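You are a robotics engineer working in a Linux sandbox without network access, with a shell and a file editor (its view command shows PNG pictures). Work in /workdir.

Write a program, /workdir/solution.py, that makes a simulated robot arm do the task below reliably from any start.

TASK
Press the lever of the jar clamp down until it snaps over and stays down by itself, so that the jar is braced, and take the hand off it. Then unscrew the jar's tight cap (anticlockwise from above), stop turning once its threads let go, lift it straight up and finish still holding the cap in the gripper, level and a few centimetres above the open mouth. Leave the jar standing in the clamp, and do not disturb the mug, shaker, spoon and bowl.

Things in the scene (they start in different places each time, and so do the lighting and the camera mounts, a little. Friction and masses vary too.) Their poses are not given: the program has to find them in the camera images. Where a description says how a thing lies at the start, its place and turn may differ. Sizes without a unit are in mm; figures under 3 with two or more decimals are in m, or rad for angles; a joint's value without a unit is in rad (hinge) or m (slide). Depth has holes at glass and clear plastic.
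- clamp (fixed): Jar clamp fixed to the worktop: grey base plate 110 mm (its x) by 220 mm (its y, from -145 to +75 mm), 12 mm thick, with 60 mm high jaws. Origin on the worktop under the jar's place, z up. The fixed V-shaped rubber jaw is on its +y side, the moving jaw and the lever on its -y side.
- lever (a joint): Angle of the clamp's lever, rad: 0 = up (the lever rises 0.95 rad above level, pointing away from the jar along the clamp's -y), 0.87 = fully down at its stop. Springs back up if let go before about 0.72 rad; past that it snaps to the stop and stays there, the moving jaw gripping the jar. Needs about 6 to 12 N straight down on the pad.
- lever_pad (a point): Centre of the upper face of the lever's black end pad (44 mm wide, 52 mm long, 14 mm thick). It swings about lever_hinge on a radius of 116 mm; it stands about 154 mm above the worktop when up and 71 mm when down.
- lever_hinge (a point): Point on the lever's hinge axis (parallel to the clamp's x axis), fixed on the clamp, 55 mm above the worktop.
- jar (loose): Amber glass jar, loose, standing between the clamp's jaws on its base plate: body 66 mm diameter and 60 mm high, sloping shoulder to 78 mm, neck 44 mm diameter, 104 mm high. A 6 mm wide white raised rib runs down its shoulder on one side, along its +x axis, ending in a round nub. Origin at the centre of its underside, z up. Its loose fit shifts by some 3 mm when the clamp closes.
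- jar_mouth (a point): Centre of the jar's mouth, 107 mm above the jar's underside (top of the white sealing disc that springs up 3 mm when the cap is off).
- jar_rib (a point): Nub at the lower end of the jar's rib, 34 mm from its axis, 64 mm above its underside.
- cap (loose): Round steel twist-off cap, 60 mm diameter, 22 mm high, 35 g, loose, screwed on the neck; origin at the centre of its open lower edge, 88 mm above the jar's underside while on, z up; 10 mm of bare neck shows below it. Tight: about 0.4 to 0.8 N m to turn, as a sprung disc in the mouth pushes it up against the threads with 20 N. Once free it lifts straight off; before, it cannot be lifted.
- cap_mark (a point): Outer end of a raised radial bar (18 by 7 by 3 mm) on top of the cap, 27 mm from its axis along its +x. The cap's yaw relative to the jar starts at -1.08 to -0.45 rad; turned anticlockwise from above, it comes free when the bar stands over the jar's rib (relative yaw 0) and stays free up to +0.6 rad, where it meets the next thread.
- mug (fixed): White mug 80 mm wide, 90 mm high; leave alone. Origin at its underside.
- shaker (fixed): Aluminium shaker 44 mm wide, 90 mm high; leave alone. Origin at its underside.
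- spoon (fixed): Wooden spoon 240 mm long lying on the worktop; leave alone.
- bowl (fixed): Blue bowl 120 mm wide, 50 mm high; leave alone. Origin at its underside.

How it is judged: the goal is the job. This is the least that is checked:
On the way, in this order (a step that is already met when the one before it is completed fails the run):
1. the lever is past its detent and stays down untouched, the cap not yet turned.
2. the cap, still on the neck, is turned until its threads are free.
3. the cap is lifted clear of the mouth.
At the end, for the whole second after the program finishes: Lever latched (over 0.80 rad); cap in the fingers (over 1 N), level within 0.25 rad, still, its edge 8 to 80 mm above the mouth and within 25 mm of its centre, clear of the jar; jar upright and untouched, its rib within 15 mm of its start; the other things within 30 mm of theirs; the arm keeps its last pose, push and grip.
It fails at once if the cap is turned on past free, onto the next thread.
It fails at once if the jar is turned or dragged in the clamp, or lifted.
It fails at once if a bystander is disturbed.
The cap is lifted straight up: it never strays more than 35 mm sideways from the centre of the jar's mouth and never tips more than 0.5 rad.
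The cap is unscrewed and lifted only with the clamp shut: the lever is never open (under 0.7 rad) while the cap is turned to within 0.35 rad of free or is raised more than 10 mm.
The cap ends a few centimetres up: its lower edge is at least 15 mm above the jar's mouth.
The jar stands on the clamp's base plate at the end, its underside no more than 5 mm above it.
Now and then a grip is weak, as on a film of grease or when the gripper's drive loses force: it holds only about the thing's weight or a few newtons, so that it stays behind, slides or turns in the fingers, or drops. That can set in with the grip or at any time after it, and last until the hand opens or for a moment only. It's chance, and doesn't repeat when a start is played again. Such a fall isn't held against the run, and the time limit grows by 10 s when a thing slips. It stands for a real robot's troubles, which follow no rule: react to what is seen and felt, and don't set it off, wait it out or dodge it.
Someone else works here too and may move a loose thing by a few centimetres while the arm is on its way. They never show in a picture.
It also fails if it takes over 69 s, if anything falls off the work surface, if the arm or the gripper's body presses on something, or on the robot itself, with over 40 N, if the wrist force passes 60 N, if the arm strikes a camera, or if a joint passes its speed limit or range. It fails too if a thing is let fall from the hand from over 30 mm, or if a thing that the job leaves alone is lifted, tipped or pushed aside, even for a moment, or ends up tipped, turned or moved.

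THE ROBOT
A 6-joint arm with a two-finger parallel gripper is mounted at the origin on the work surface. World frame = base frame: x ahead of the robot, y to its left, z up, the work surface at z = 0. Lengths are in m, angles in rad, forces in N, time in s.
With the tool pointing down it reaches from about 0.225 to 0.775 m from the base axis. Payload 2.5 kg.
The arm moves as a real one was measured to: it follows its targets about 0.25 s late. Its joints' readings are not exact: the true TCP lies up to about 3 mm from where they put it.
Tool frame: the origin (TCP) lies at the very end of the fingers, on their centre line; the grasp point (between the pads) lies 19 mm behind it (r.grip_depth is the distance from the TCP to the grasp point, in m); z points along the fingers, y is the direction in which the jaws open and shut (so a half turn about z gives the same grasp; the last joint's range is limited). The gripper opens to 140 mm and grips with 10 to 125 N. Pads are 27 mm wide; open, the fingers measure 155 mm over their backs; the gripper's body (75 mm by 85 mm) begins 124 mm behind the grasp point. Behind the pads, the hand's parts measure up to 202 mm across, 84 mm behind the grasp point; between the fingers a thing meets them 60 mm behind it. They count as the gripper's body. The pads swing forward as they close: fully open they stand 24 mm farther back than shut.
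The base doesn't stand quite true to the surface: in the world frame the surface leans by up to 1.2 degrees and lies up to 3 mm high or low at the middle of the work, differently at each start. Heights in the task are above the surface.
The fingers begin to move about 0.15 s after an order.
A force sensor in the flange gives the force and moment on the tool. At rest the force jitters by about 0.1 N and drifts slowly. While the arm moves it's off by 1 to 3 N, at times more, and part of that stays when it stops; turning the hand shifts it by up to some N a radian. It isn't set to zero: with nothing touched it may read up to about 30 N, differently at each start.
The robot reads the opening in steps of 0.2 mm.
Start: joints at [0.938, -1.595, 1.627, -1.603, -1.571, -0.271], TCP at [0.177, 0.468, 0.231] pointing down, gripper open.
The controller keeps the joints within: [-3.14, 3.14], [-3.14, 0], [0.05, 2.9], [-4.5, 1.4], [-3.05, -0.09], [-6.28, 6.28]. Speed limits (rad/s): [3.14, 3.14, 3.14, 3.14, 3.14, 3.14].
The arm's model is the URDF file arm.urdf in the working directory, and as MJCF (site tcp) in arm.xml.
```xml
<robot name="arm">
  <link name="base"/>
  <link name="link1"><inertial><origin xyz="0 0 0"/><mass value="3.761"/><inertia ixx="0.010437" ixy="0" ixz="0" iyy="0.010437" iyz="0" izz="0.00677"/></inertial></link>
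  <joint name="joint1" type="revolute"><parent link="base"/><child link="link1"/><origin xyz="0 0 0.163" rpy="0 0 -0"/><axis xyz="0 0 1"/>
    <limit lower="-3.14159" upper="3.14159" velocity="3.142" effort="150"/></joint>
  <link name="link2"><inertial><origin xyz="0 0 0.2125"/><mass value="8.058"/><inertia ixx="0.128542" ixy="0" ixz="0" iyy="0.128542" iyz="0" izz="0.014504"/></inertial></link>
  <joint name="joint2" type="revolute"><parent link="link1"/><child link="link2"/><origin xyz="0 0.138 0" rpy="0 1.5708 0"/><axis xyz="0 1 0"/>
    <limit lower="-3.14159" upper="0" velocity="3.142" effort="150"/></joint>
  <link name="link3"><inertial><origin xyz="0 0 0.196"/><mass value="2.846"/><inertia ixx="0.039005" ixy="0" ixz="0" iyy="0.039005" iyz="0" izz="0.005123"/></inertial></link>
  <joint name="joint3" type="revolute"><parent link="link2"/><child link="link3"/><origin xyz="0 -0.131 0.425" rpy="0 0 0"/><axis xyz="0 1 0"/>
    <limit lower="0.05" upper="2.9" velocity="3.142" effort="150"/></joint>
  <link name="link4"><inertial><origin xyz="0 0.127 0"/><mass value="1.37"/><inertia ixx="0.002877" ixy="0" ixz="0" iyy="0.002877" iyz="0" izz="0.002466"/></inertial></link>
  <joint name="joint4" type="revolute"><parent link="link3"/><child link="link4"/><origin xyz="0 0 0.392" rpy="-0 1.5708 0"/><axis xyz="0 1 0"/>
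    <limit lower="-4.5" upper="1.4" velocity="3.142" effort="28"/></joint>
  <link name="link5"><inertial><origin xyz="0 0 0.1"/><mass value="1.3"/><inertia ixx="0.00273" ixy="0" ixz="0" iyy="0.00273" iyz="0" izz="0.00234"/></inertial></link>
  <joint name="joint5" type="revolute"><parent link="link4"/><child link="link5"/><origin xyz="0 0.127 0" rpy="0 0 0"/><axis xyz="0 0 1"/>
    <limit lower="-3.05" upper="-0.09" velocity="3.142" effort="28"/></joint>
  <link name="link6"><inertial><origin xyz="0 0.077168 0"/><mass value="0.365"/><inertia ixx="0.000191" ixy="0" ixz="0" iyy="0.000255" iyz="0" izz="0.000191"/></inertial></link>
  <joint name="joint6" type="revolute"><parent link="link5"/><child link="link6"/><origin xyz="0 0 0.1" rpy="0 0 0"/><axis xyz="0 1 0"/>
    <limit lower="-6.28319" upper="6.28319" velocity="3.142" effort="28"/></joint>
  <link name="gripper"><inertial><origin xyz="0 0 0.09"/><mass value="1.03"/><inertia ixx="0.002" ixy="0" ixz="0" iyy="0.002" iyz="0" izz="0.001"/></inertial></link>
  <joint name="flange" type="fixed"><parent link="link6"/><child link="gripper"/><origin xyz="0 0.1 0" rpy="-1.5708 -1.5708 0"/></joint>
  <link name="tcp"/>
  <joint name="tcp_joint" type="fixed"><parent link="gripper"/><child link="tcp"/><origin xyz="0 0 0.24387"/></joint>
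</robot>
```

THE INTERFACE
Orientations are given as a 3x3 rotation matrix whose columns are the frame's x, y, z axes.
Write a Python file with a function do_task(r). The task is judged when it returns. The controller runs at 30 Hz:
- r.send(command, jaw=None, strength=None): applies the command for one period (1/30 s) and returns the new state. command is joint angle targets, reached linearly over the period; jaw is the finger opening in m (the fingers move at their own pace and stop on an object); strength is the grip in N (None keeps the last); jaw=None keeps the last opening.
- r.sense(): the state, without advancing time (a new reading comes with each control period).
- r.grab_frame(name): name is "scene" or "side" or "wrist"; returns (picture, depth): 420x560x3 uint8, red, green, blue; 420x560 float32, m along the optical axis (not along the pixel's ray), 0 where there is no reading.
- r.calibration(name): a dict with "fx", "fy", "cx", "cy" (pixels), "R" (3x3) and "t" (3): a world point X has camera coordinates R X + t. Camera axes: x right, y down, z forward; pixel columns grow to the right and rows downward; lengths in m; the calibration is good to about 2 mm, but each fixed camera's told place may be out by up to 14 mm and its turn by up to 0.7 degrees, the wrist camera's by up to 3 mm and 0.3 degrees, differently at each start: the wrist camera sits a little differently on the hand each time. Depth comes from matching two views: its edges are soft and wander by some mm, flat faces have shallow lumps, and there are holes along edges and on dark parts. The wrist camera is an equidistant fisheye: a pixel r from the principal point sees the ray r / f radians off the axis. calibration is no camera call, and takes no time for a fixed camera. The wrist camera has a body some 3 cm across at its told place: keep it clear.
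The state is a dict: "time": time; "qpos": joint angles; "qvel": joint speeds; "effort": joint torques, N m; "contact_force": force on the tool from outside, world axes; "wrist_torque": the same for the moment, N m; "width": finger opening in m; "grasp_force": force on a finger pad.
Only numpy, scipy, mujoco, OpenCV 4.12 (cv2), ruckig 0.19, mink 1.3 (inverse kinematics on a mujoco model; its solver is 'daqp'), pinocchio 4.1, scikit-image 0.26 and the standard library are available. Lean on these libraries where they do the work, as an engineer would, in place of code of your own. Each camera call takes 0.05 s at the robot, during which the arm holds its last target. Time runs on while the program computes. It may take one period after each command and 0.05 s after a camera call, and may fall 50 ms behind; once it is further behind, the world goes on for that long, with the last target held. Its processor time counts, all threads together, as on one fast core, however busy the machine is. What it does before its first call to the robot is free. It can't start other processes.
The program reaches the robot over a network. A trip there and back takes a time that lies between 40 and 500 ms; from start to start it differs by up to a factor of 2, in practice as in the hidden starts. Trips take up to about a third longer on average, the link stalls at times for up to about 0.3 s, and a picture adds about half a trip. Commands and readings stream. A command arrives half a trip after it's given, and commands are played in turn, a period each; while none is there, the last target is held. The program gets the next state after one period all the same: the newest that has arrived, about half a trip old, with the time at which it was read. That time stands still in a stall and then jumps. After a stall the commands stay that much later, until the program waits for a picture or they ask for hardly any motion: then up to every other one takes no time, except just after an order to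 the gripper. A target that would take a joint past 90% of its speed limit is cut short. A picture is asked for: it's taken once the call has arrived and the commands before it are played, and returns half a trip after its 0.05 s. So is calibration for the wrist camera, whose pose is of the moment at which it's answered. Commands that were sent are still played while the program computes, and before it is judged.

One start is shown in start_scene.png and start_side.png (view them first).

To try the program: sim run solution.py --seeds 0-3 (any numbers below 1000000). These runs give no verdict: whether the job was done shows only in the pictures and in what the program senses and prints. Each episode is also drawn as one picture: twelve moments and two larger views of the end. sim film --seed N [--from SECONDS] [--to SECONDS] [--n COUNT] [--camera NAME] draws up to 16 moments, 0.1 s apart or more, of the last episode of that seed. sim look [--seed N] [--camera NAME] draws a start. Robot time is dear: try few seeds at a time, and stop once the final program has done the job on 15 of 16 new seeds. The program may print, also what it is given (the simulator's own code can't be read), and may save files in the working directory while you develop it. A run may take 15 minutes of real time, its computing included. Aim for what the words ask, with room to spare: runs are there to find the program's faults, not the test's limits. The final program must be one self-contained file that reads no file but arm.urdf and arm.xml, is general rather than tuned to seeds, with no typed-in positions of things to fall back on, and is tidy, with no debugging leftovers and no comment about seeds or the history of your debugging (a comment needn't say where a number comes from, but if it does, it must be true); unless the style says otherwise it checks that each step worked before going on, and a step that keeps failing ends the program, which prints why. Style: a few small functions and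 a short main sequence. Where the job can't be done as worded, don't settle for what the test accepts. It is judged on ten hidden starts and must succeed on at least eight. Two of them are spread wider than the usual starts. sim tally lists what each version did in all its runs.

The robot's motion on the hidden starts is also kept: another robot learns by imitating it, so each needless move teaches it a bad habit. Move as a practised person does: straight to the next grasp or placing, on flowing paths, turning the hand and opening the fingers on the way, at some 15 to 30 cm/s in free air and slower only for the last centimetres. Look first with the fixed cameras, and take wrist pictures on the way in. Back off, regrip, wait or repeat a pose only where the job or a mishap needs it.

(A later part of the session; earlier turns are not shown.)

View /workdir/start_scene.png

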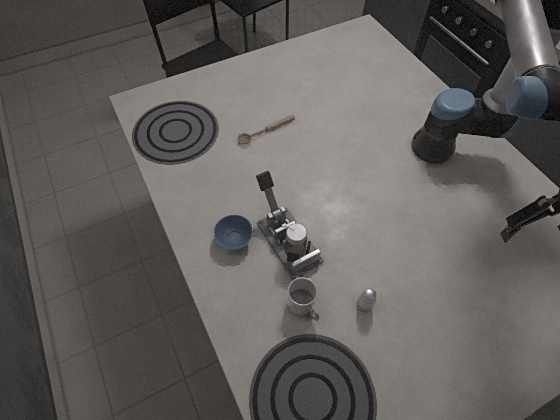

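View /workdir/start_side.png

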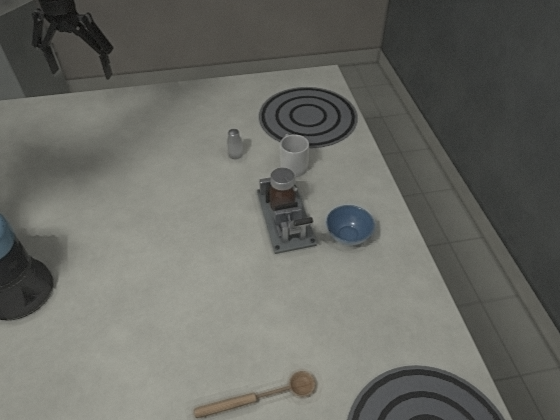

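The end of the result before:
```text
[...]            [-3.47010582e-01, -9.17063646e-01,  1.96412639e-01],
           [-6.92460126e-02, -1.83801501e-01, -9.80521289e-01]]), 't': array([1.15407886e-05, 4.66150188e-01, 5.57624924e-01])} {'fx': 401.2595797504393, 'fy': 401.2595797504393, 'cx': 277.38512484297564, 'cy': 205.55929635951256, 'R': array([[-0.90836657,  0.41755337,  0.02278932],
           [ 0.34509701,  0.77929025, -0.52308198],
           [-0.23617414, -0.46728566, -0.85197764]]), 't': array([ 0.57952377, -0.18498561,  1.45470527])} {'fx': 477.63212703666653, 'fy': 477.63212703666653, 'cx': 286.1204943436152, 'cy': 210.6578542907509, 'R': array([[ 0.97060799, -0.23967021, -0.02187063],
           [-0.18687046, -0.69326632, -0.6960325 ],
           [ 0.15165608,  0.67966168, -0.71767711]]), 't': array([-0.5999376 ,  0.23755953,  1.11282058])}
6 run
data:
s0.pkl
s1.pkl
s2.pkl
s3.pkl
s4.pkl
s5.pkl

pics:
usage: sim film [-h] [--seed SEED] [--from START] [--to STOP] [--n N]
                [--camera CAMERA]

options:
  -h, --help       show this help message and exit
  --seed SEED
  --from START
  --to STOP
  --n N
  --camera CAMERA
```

```bash
cd /workdir; cat > v.py <<'E'
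import pickle,numpy as np,cv2
def cloud(fr,c):
    im,d=fr; v,u=np.mgrid[:420,:560]
    P=np.stack([(u-c['cx'])/c['fx']*d,(v-c['cy'])/c['fy']*d,d],-1)
    return (P-c['t'])@c['R']
rows=[];hm=[]
for k in range(6):
    d=pickle.load(open(f'data/s{k}.pkl','rb'))
    row=[];r2=[]
    for n in('scene','side'):
        fr,c=d[n]; X=cloud(fr,c)
        p=c['R']@[0.58,0,0.05]+c['t']; u=int(p[0]/p[2]*c['fx']+c['cx']);v=int(p[1]/p[2]*c['fy']+c['cy'])
        sl=(slice(v-80,v+80),slice(u-80,u+80))
        row.append(cv2.resize(fr[0][sl][...,::-1],None,fx=3,fy=3,interpolation=cv2.INTER_CUBIC))
        z=cv2.applyColorMap(np.clip((X[...,2]+.02)/.2*255,0,255).astype('u1'),cv2.COLORMAP_TURBO); z[fr[1]==0]=0
        row.append(cv2.resize(z[sl],None,fx=3,fy=3,interpolation=0))
        print(n,-c['R'].T@c['t'])
    rows.append(np.hstack(row))
cv2.imwrite('a.png',np.vstack(rows[:3]));cv2.imwrite('b.png',np.vstack(rows[3:]))
cv2.imwrite('c.png',d['wrist'][0][0][...,::-1])
E
python v.py
```

View /workdir/a.png

View /workdir/b.png

View /workdir/c.png

```text
scene [0.91956113 0.60093513 1.12481837]
side [ 0.43988782 -0.70226174  0.93376096]
scene [0.93605175 0.60547751 1.12461954]
side [ 0.47402045 -0.71951326  0.96653939]
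scene [0.94754328 0.59053841 1.08654258]
side [ 0.49479607 -0.71383416  0.95810428]
scene [0.92366293 0.59568784 1.14719036]
side [ 0.47948186 -0.73882172  0.93371049]
scene [0.93382176 0.58193828 1.12940676]
side [ 0.45793107 -0.73543666  0.950874  ]
scene [0.95174538 0.63401444 1.12177524]
side [ 0.50566529 -0.74134304  0.9770484 ]
```

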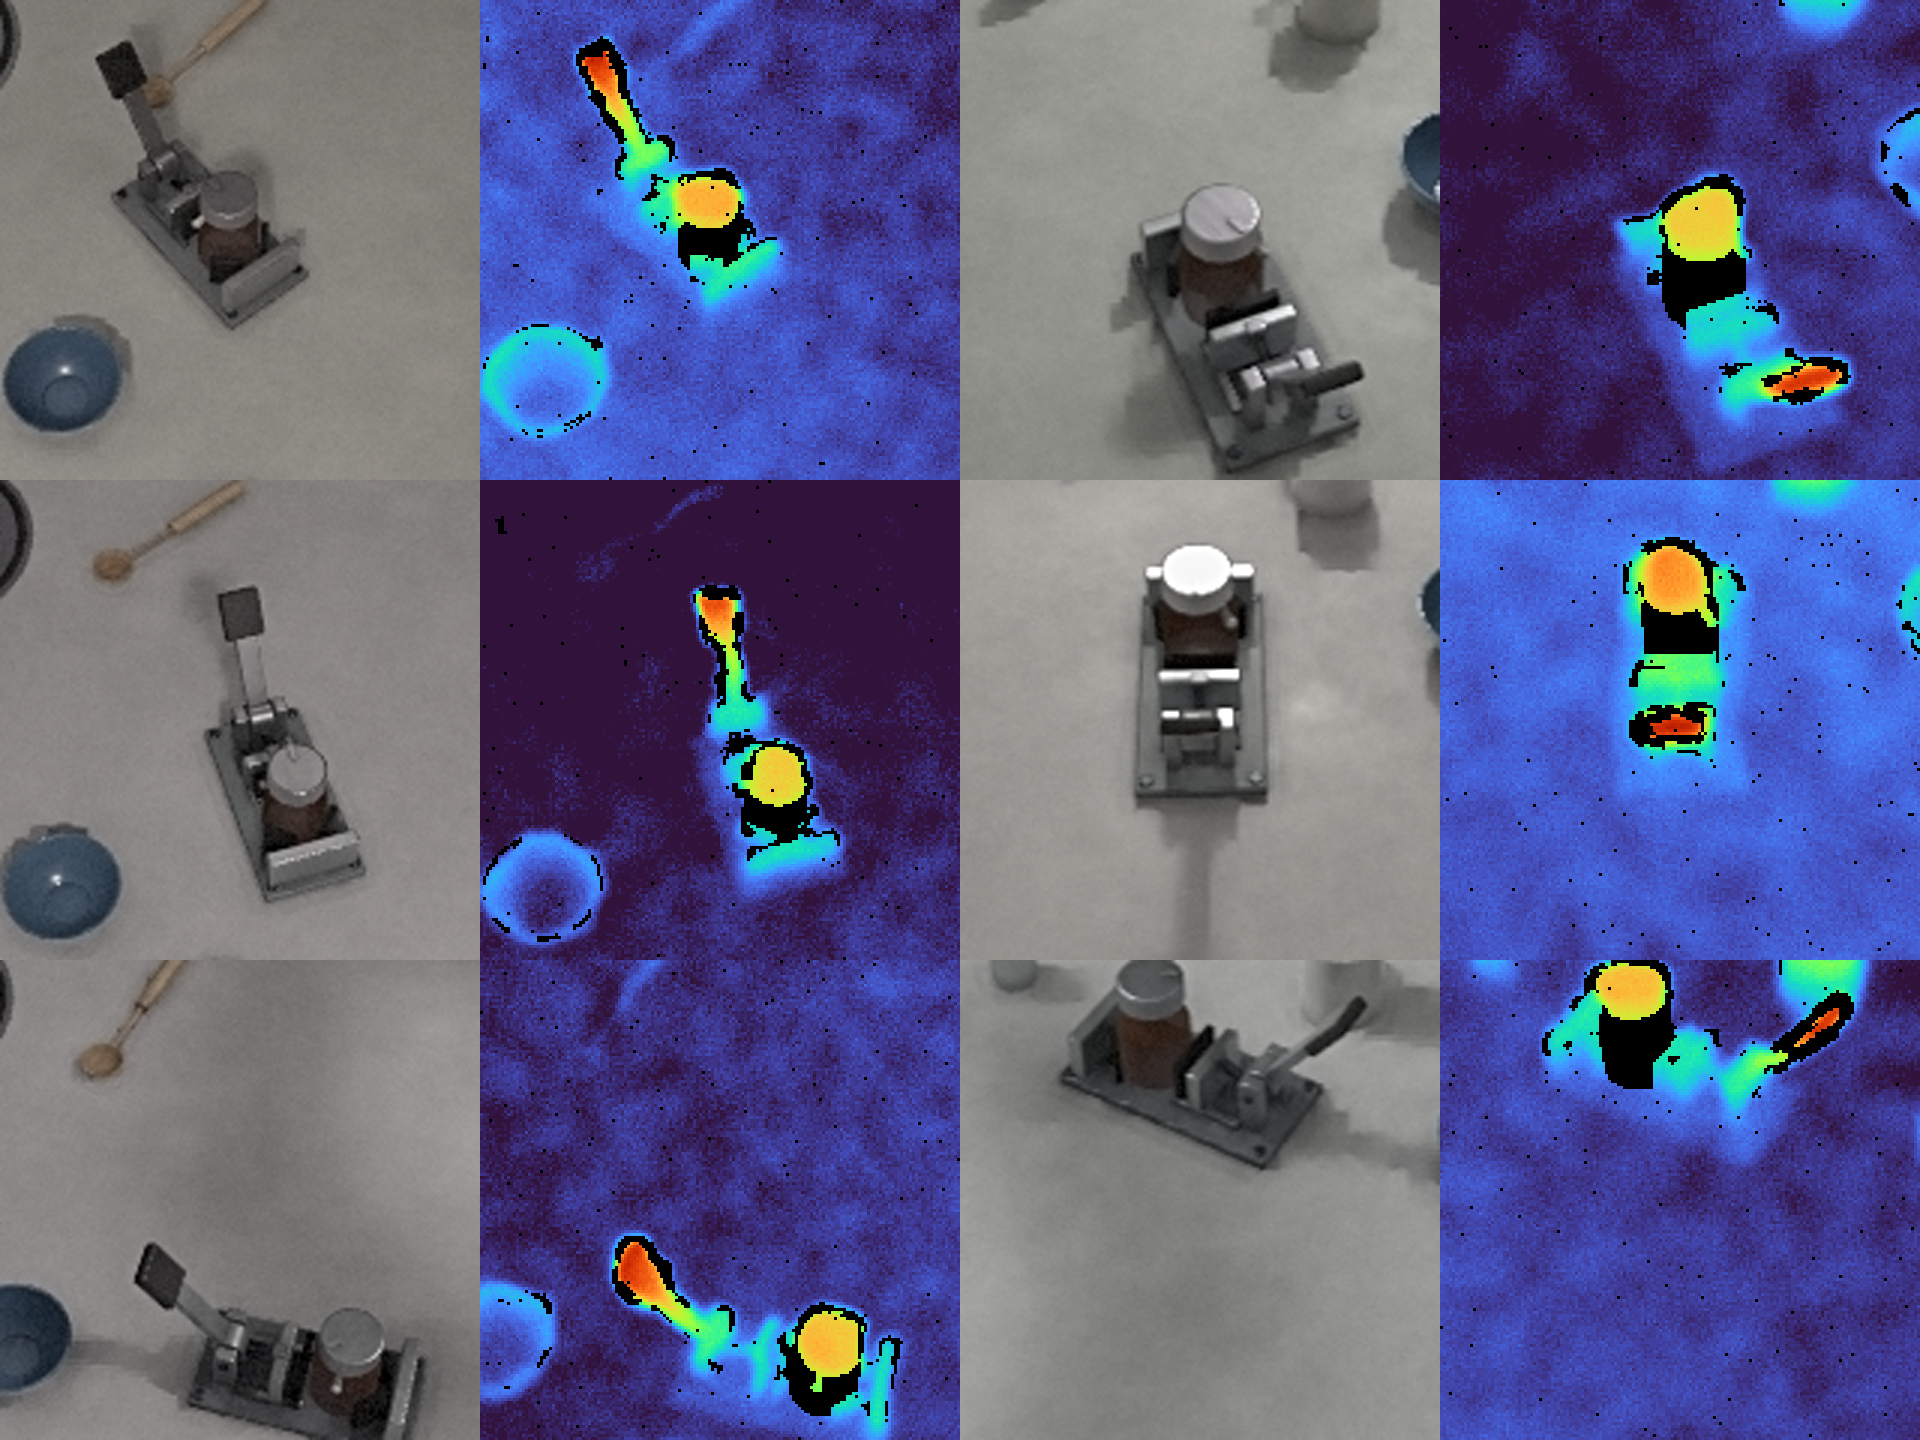

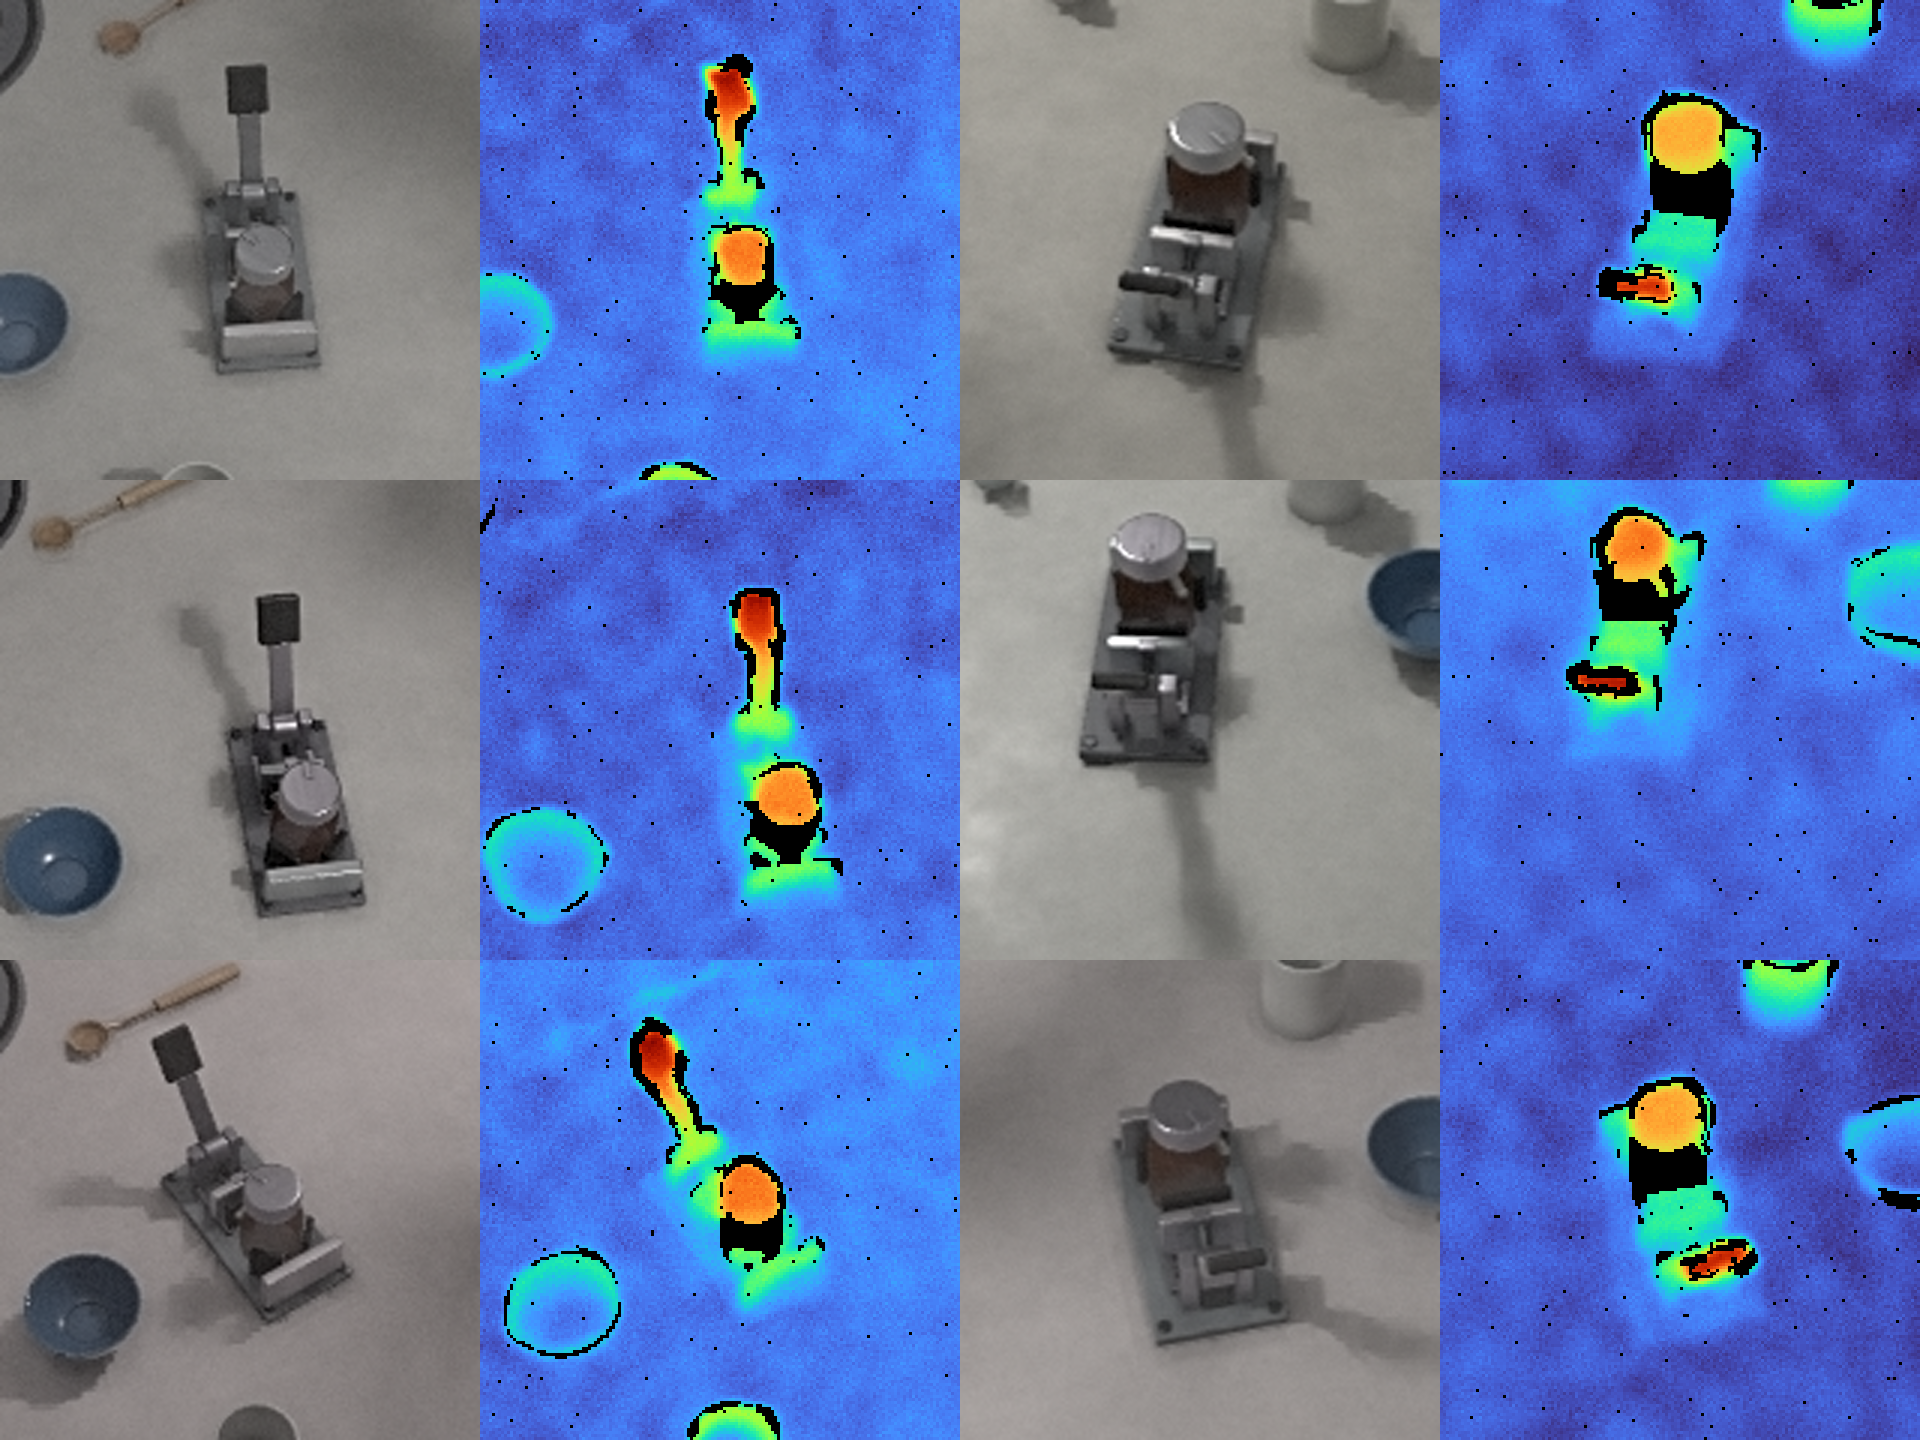

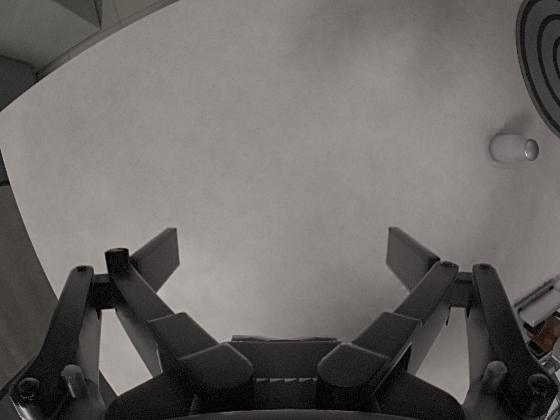

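```bash
cd /workdir; for s in $(seq 6 21); do sim look --seed $s --camera scene; done | tail -3; ls pics; python - <<'E'
import cv2,glob,numpy as np
fs=sorted(glob.glob('pics/*'))
ims=[cv2.resize(cv2.imread(f),(480,360)) for f in fs[:16]]
cv2.imwrite('a.png',np.vstack([np.hstack(ims[i:i+4]) for i in range(0,16,4)]))
E
cat > c.py <<'E'
import pickle,numpy as np,cv2,mujoco
from scipy import ndimage
from v import cloud
m=mujoco.MjModel.from_xml_path('arm.xml');D=mujoco.MjData(m)
for k in range(6):
    d=pickle.load(open(f'data/s{k}.pkl','rb'))
    D.qpos[:]=d['s']['qpos'];mujoco.mj_kinematics(m,D);R=D.site_xmat[0].reshape(3,3);p=D.site_xpos[0]
    c=d['wrist'][1]
    if k==0: print(R,p,R.T@(-c['R'].T@c['t']-p),R.T@c['R'].T)
    for n in('scene','side'):
        fr,c=d[n]; X=cloud(fr,c)[fr[1]>0]
        X=X[(X[:,0]>.25)&(X[:,0]<.85)&(abs(X[:,1])<.45)&(abs(X[:,2])<.25)]
        A=np.c_[X[:,:2],np.ones(len(X))];w=abs(X[:,2])<.05
        for t in(.02,.01,.006):
            co=np.linalg.lstsq(A[w],X[w,2],rcond=None)[0];h=X[:,2]-A@co;w=abs(h)<t
        P=np.c_[X[:,:2],h][h>.105]
        ij=((P[:,:2]+1)/.008).astype(int);G=np.zeros((250,250),bool);G[tuple(ij.T)]=1
        L,nn=ndimage.label(G,np.ones((3,3)));l=L[tuple(ij.T)]
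        print(k,n,co.round(4))
        for i in range(1,nn+1):
            Q=P[l==i]
            if len(Q)>8: print('   ',len(Q),np.median(Q,0).round(3),Q[:,2].max().round(3),Q.std(0).round(3), Q[Q[:,2]>.14].mean(0).round(3) if Q[:,2].max()>.14 else '')
E
python c.py | tail -n +13
```

View /workdir/a.png

```text
picture: /workdir/pics/look_14.png
picture: /workdir/pics/look_15.png
picture: /workdir/pics/look_16.png
look_1.png
look_10.png
look_11.png
look_12.png
look_13.png
look_14.png
look_15.png
look_16.png
look_2.png
look_3.png
look_4.png
look_5.png
look_6.png
look_7.png
look_8.png
look_9.png
[[ 3.53951405e-01  9.35263815e-01  4.22354310e-06]
 [ 9.35263815e-01 -3.53951405e-01 -6.43469810e-06]
 [-4.52321127e-06  6.22769747e-06 -1.00000000e+00]] [0.1769745  0.46764036 0.23119272] [ 6.65853225e-02 -1.89444158e-04 -2.24015682e-01] [[ 1.06018377e-04 -9.80522187e-01 -1.96408326e-01]
 [ 9.99999957e-01  5.05494266e-05  2.87429456e-04]
 [-2.71902631e-04 -1.96408348e-01  9.80522150e-01]]
0 scene [ 0.0254  0.0025 -0.018 ]
    242 [ 0.592 -0.015  0.117] 0.126 [0.014 0.015 0.005] 
    134 [ 0.619 -0.196  0.137] 0.166 [0.007 0.013 0.016] [ 0.621 -0.201  0.152]
0 side [ 0.0246 -0.0049 -0.029 ]
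    435 [ 0.589 -0.031  0.119] 0.125 [0.014 0.016 0.005] 
    146 [ 0.622 -0.205  0.155] 0.168 [0.013 0.011 0.016] [ 0.62  -0.206  0.157]
1 scene [ 0.0054  0.0265 -0.0229]
    151 [ 0.544 -0.074  0.142] 0.168 [0.01  0.013 0.018] [ 0.544 -0.078  0.154]
    282 [0.581 0.111 0.12 ] 0.129 [0.014 0.016 0.005] 
1 side [ 0.013   0.0183 -0.0056]
    79 [ 0.563 -0.084  0.154] 0.164 [0.01  0.006 0.009] [ 0.561 -0.084  0.154]
    310 [0.59  0.093 0.118] 0.127 [0.012 0.017 0.006] 
2 scene [-0.0115  0.005  -0.0048]
    345 [0.592 0.215 0.12 ] 0.13 [0.015 0.015 0.006] 
    236 [0.714 0.088 0.149] 0.172 [0.011 0.015 0.018] [0.718 0.082 0.156]
2 side [-0.0197 -0.0029  0.003 ]
    304 [0.58  0.191 0.119] 0.126 [0.014 0.015 0.006] 
    53 [0.718 0.075 0.156] 0.166 [0.011 0.01  0.011] [0.719 0.073 0.157]
3 scene [-0.0058  0.0193  0.0124]
    200 [ 0.522 -0.103  0.141] 0.167 [0.011 0.017 0.017] [ 0.519 -0.109  0.152]
    210 [0.594 0.065 0.119] 0.126 [0.012 0.015 0.005] 
3 side [-0.0096  0.0163  0.0013]
    98 [ 0.54  -0.115  0.15 ] 0.163 [0.01  0.014 0.015] [ 0.536 -0.115  0.153]
    399 [0.595 0.053 0.119] 0.125 [0.014 0.017 0.005] 
4 scene [-0.0021  0.0108  0.0069]
    212 [ 0.53  -0.038  0.144] 0.169 [0.01  0.014 0.017] [ 0.528 -0.042  0.153]
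    275 [0.586 0.143 0.119] 0.126 [0.014 0.015 0.004] 
4 side [0.0045 0.025  0.0045]
    44 [ 0.517 -0.039  0.156] 0.163 [0.01  0.01  0.008] [ 0.517 -0.038  0.156]
    262 [0.574 0.129 0.118] 0.126 [0.012 0.015 0.005] 
5 scene [-0.0169 -0.0032  0.0208]
    186 [ 0.587 -0.129  0.143] 0.168 [0.011 0.014 0.016] [ 0.588 -0.135  0.152]
    280 [0.579 0.052 0.119] 0.128 [0.014 0.017 0.005] 
5 side [-0.015   0.0029  0.0076]
    356 [0.574 0.035 0.118] 0.126 [0.014 0.016 0.005] 
    92 [ 0.589 -0.136  0.153] 0.167 [0.011 0.01  0.016] [ 0.589 -0.139  0.156]
```

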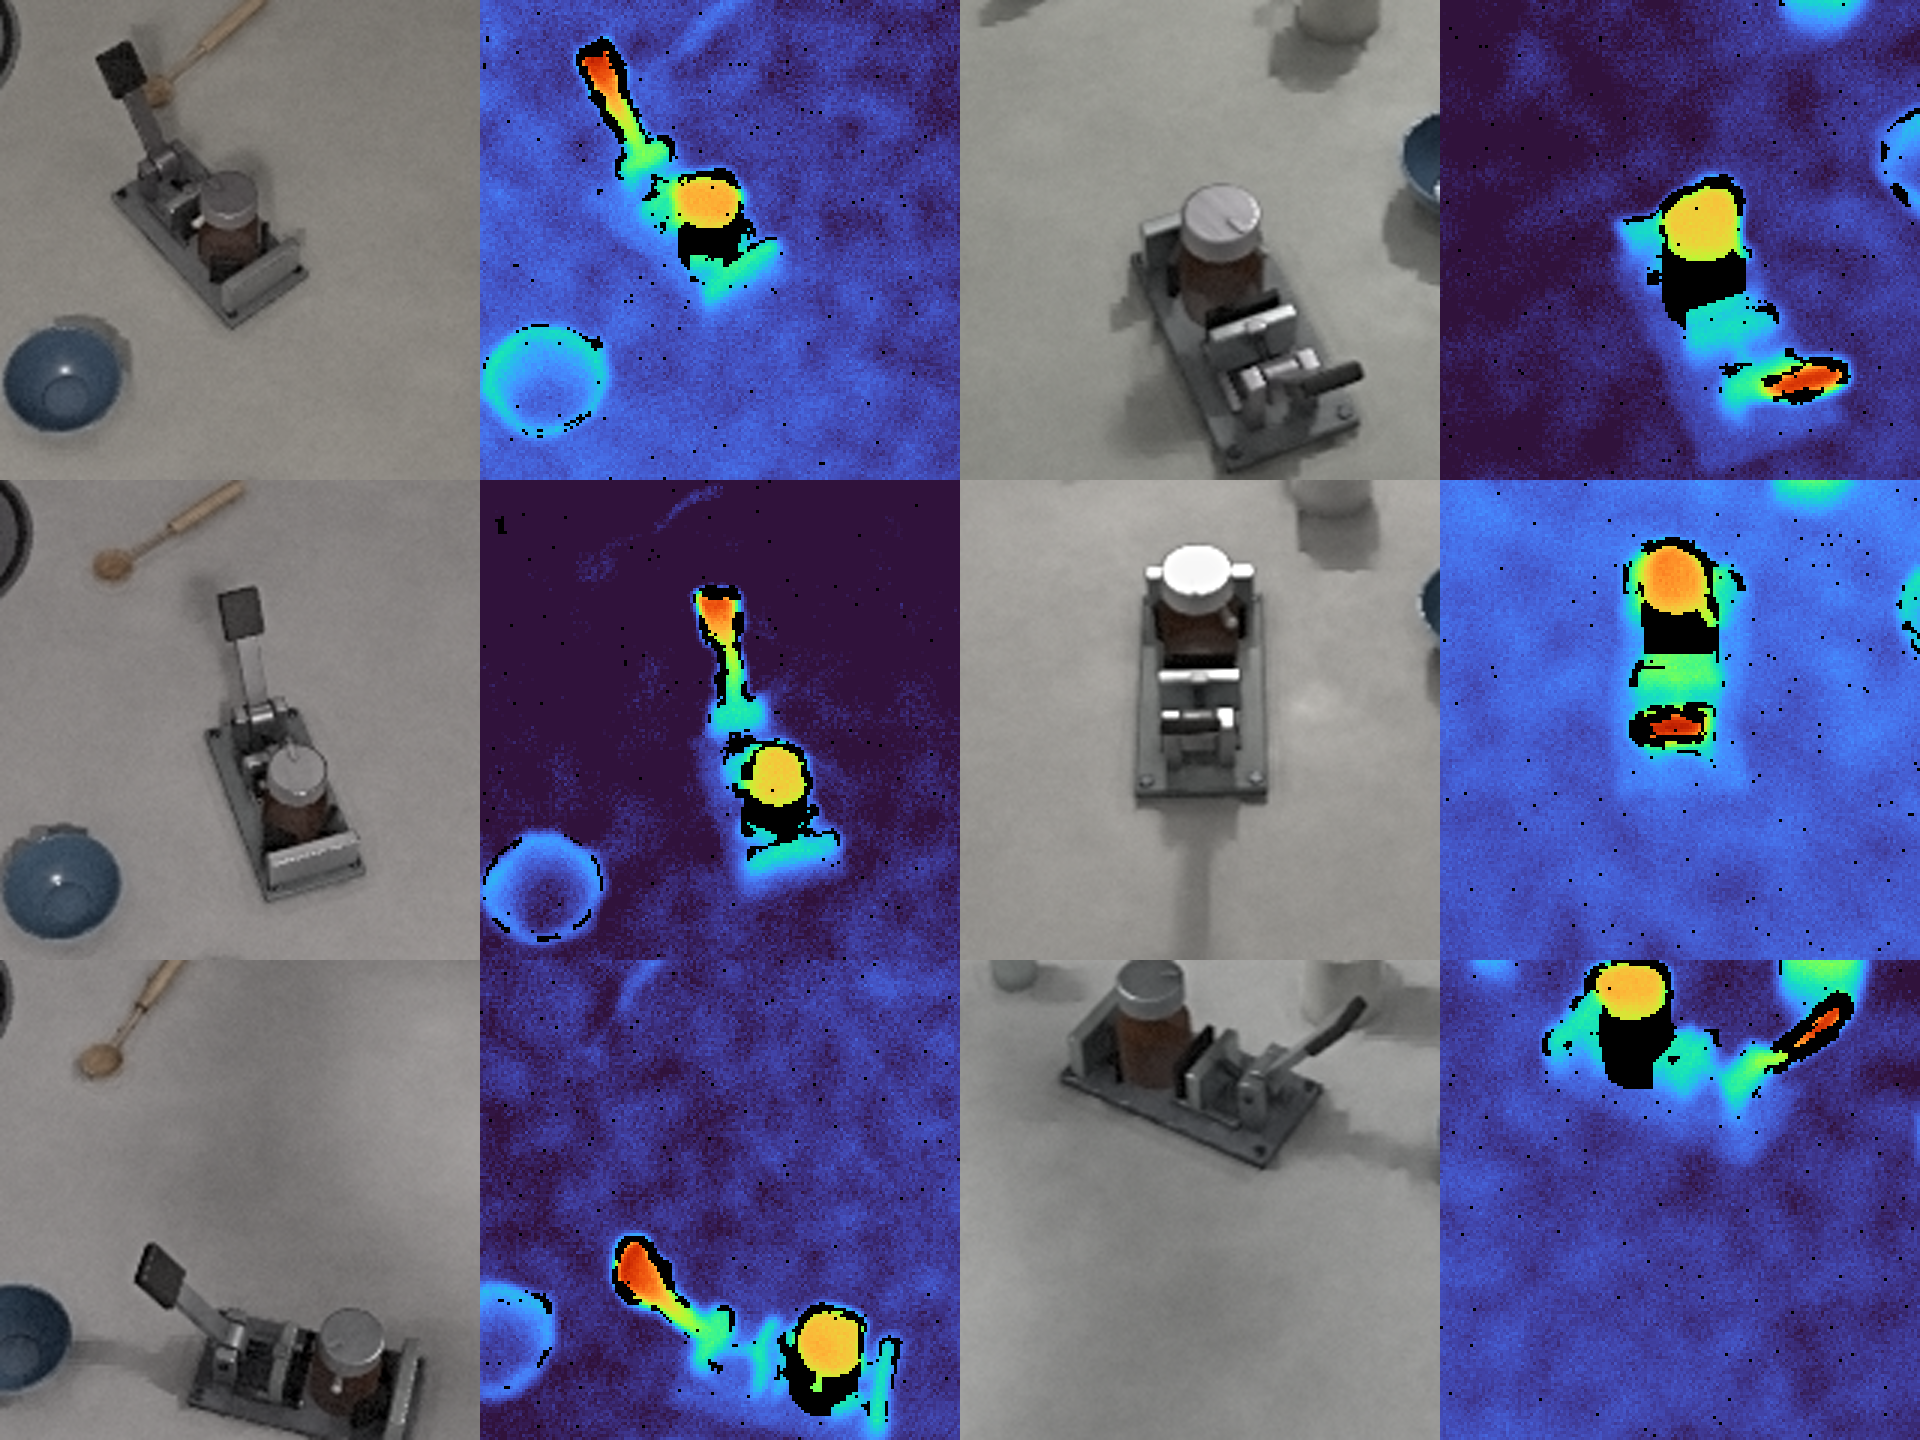

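```bash
cd /workdir; python - <<'E'
import cv2,glob,numpy as np
fs=sorted(glob.glob('pics/look*'))
ims=[cv2.resize(cv2.imread(f),(480,360)) for f in fs[:16]]
cv2.imwrite('a.png',np.vstack([np.hstack(ims[i:i+4]) for i in range(0,16,4)]))
E
```

View /workdir/a.png

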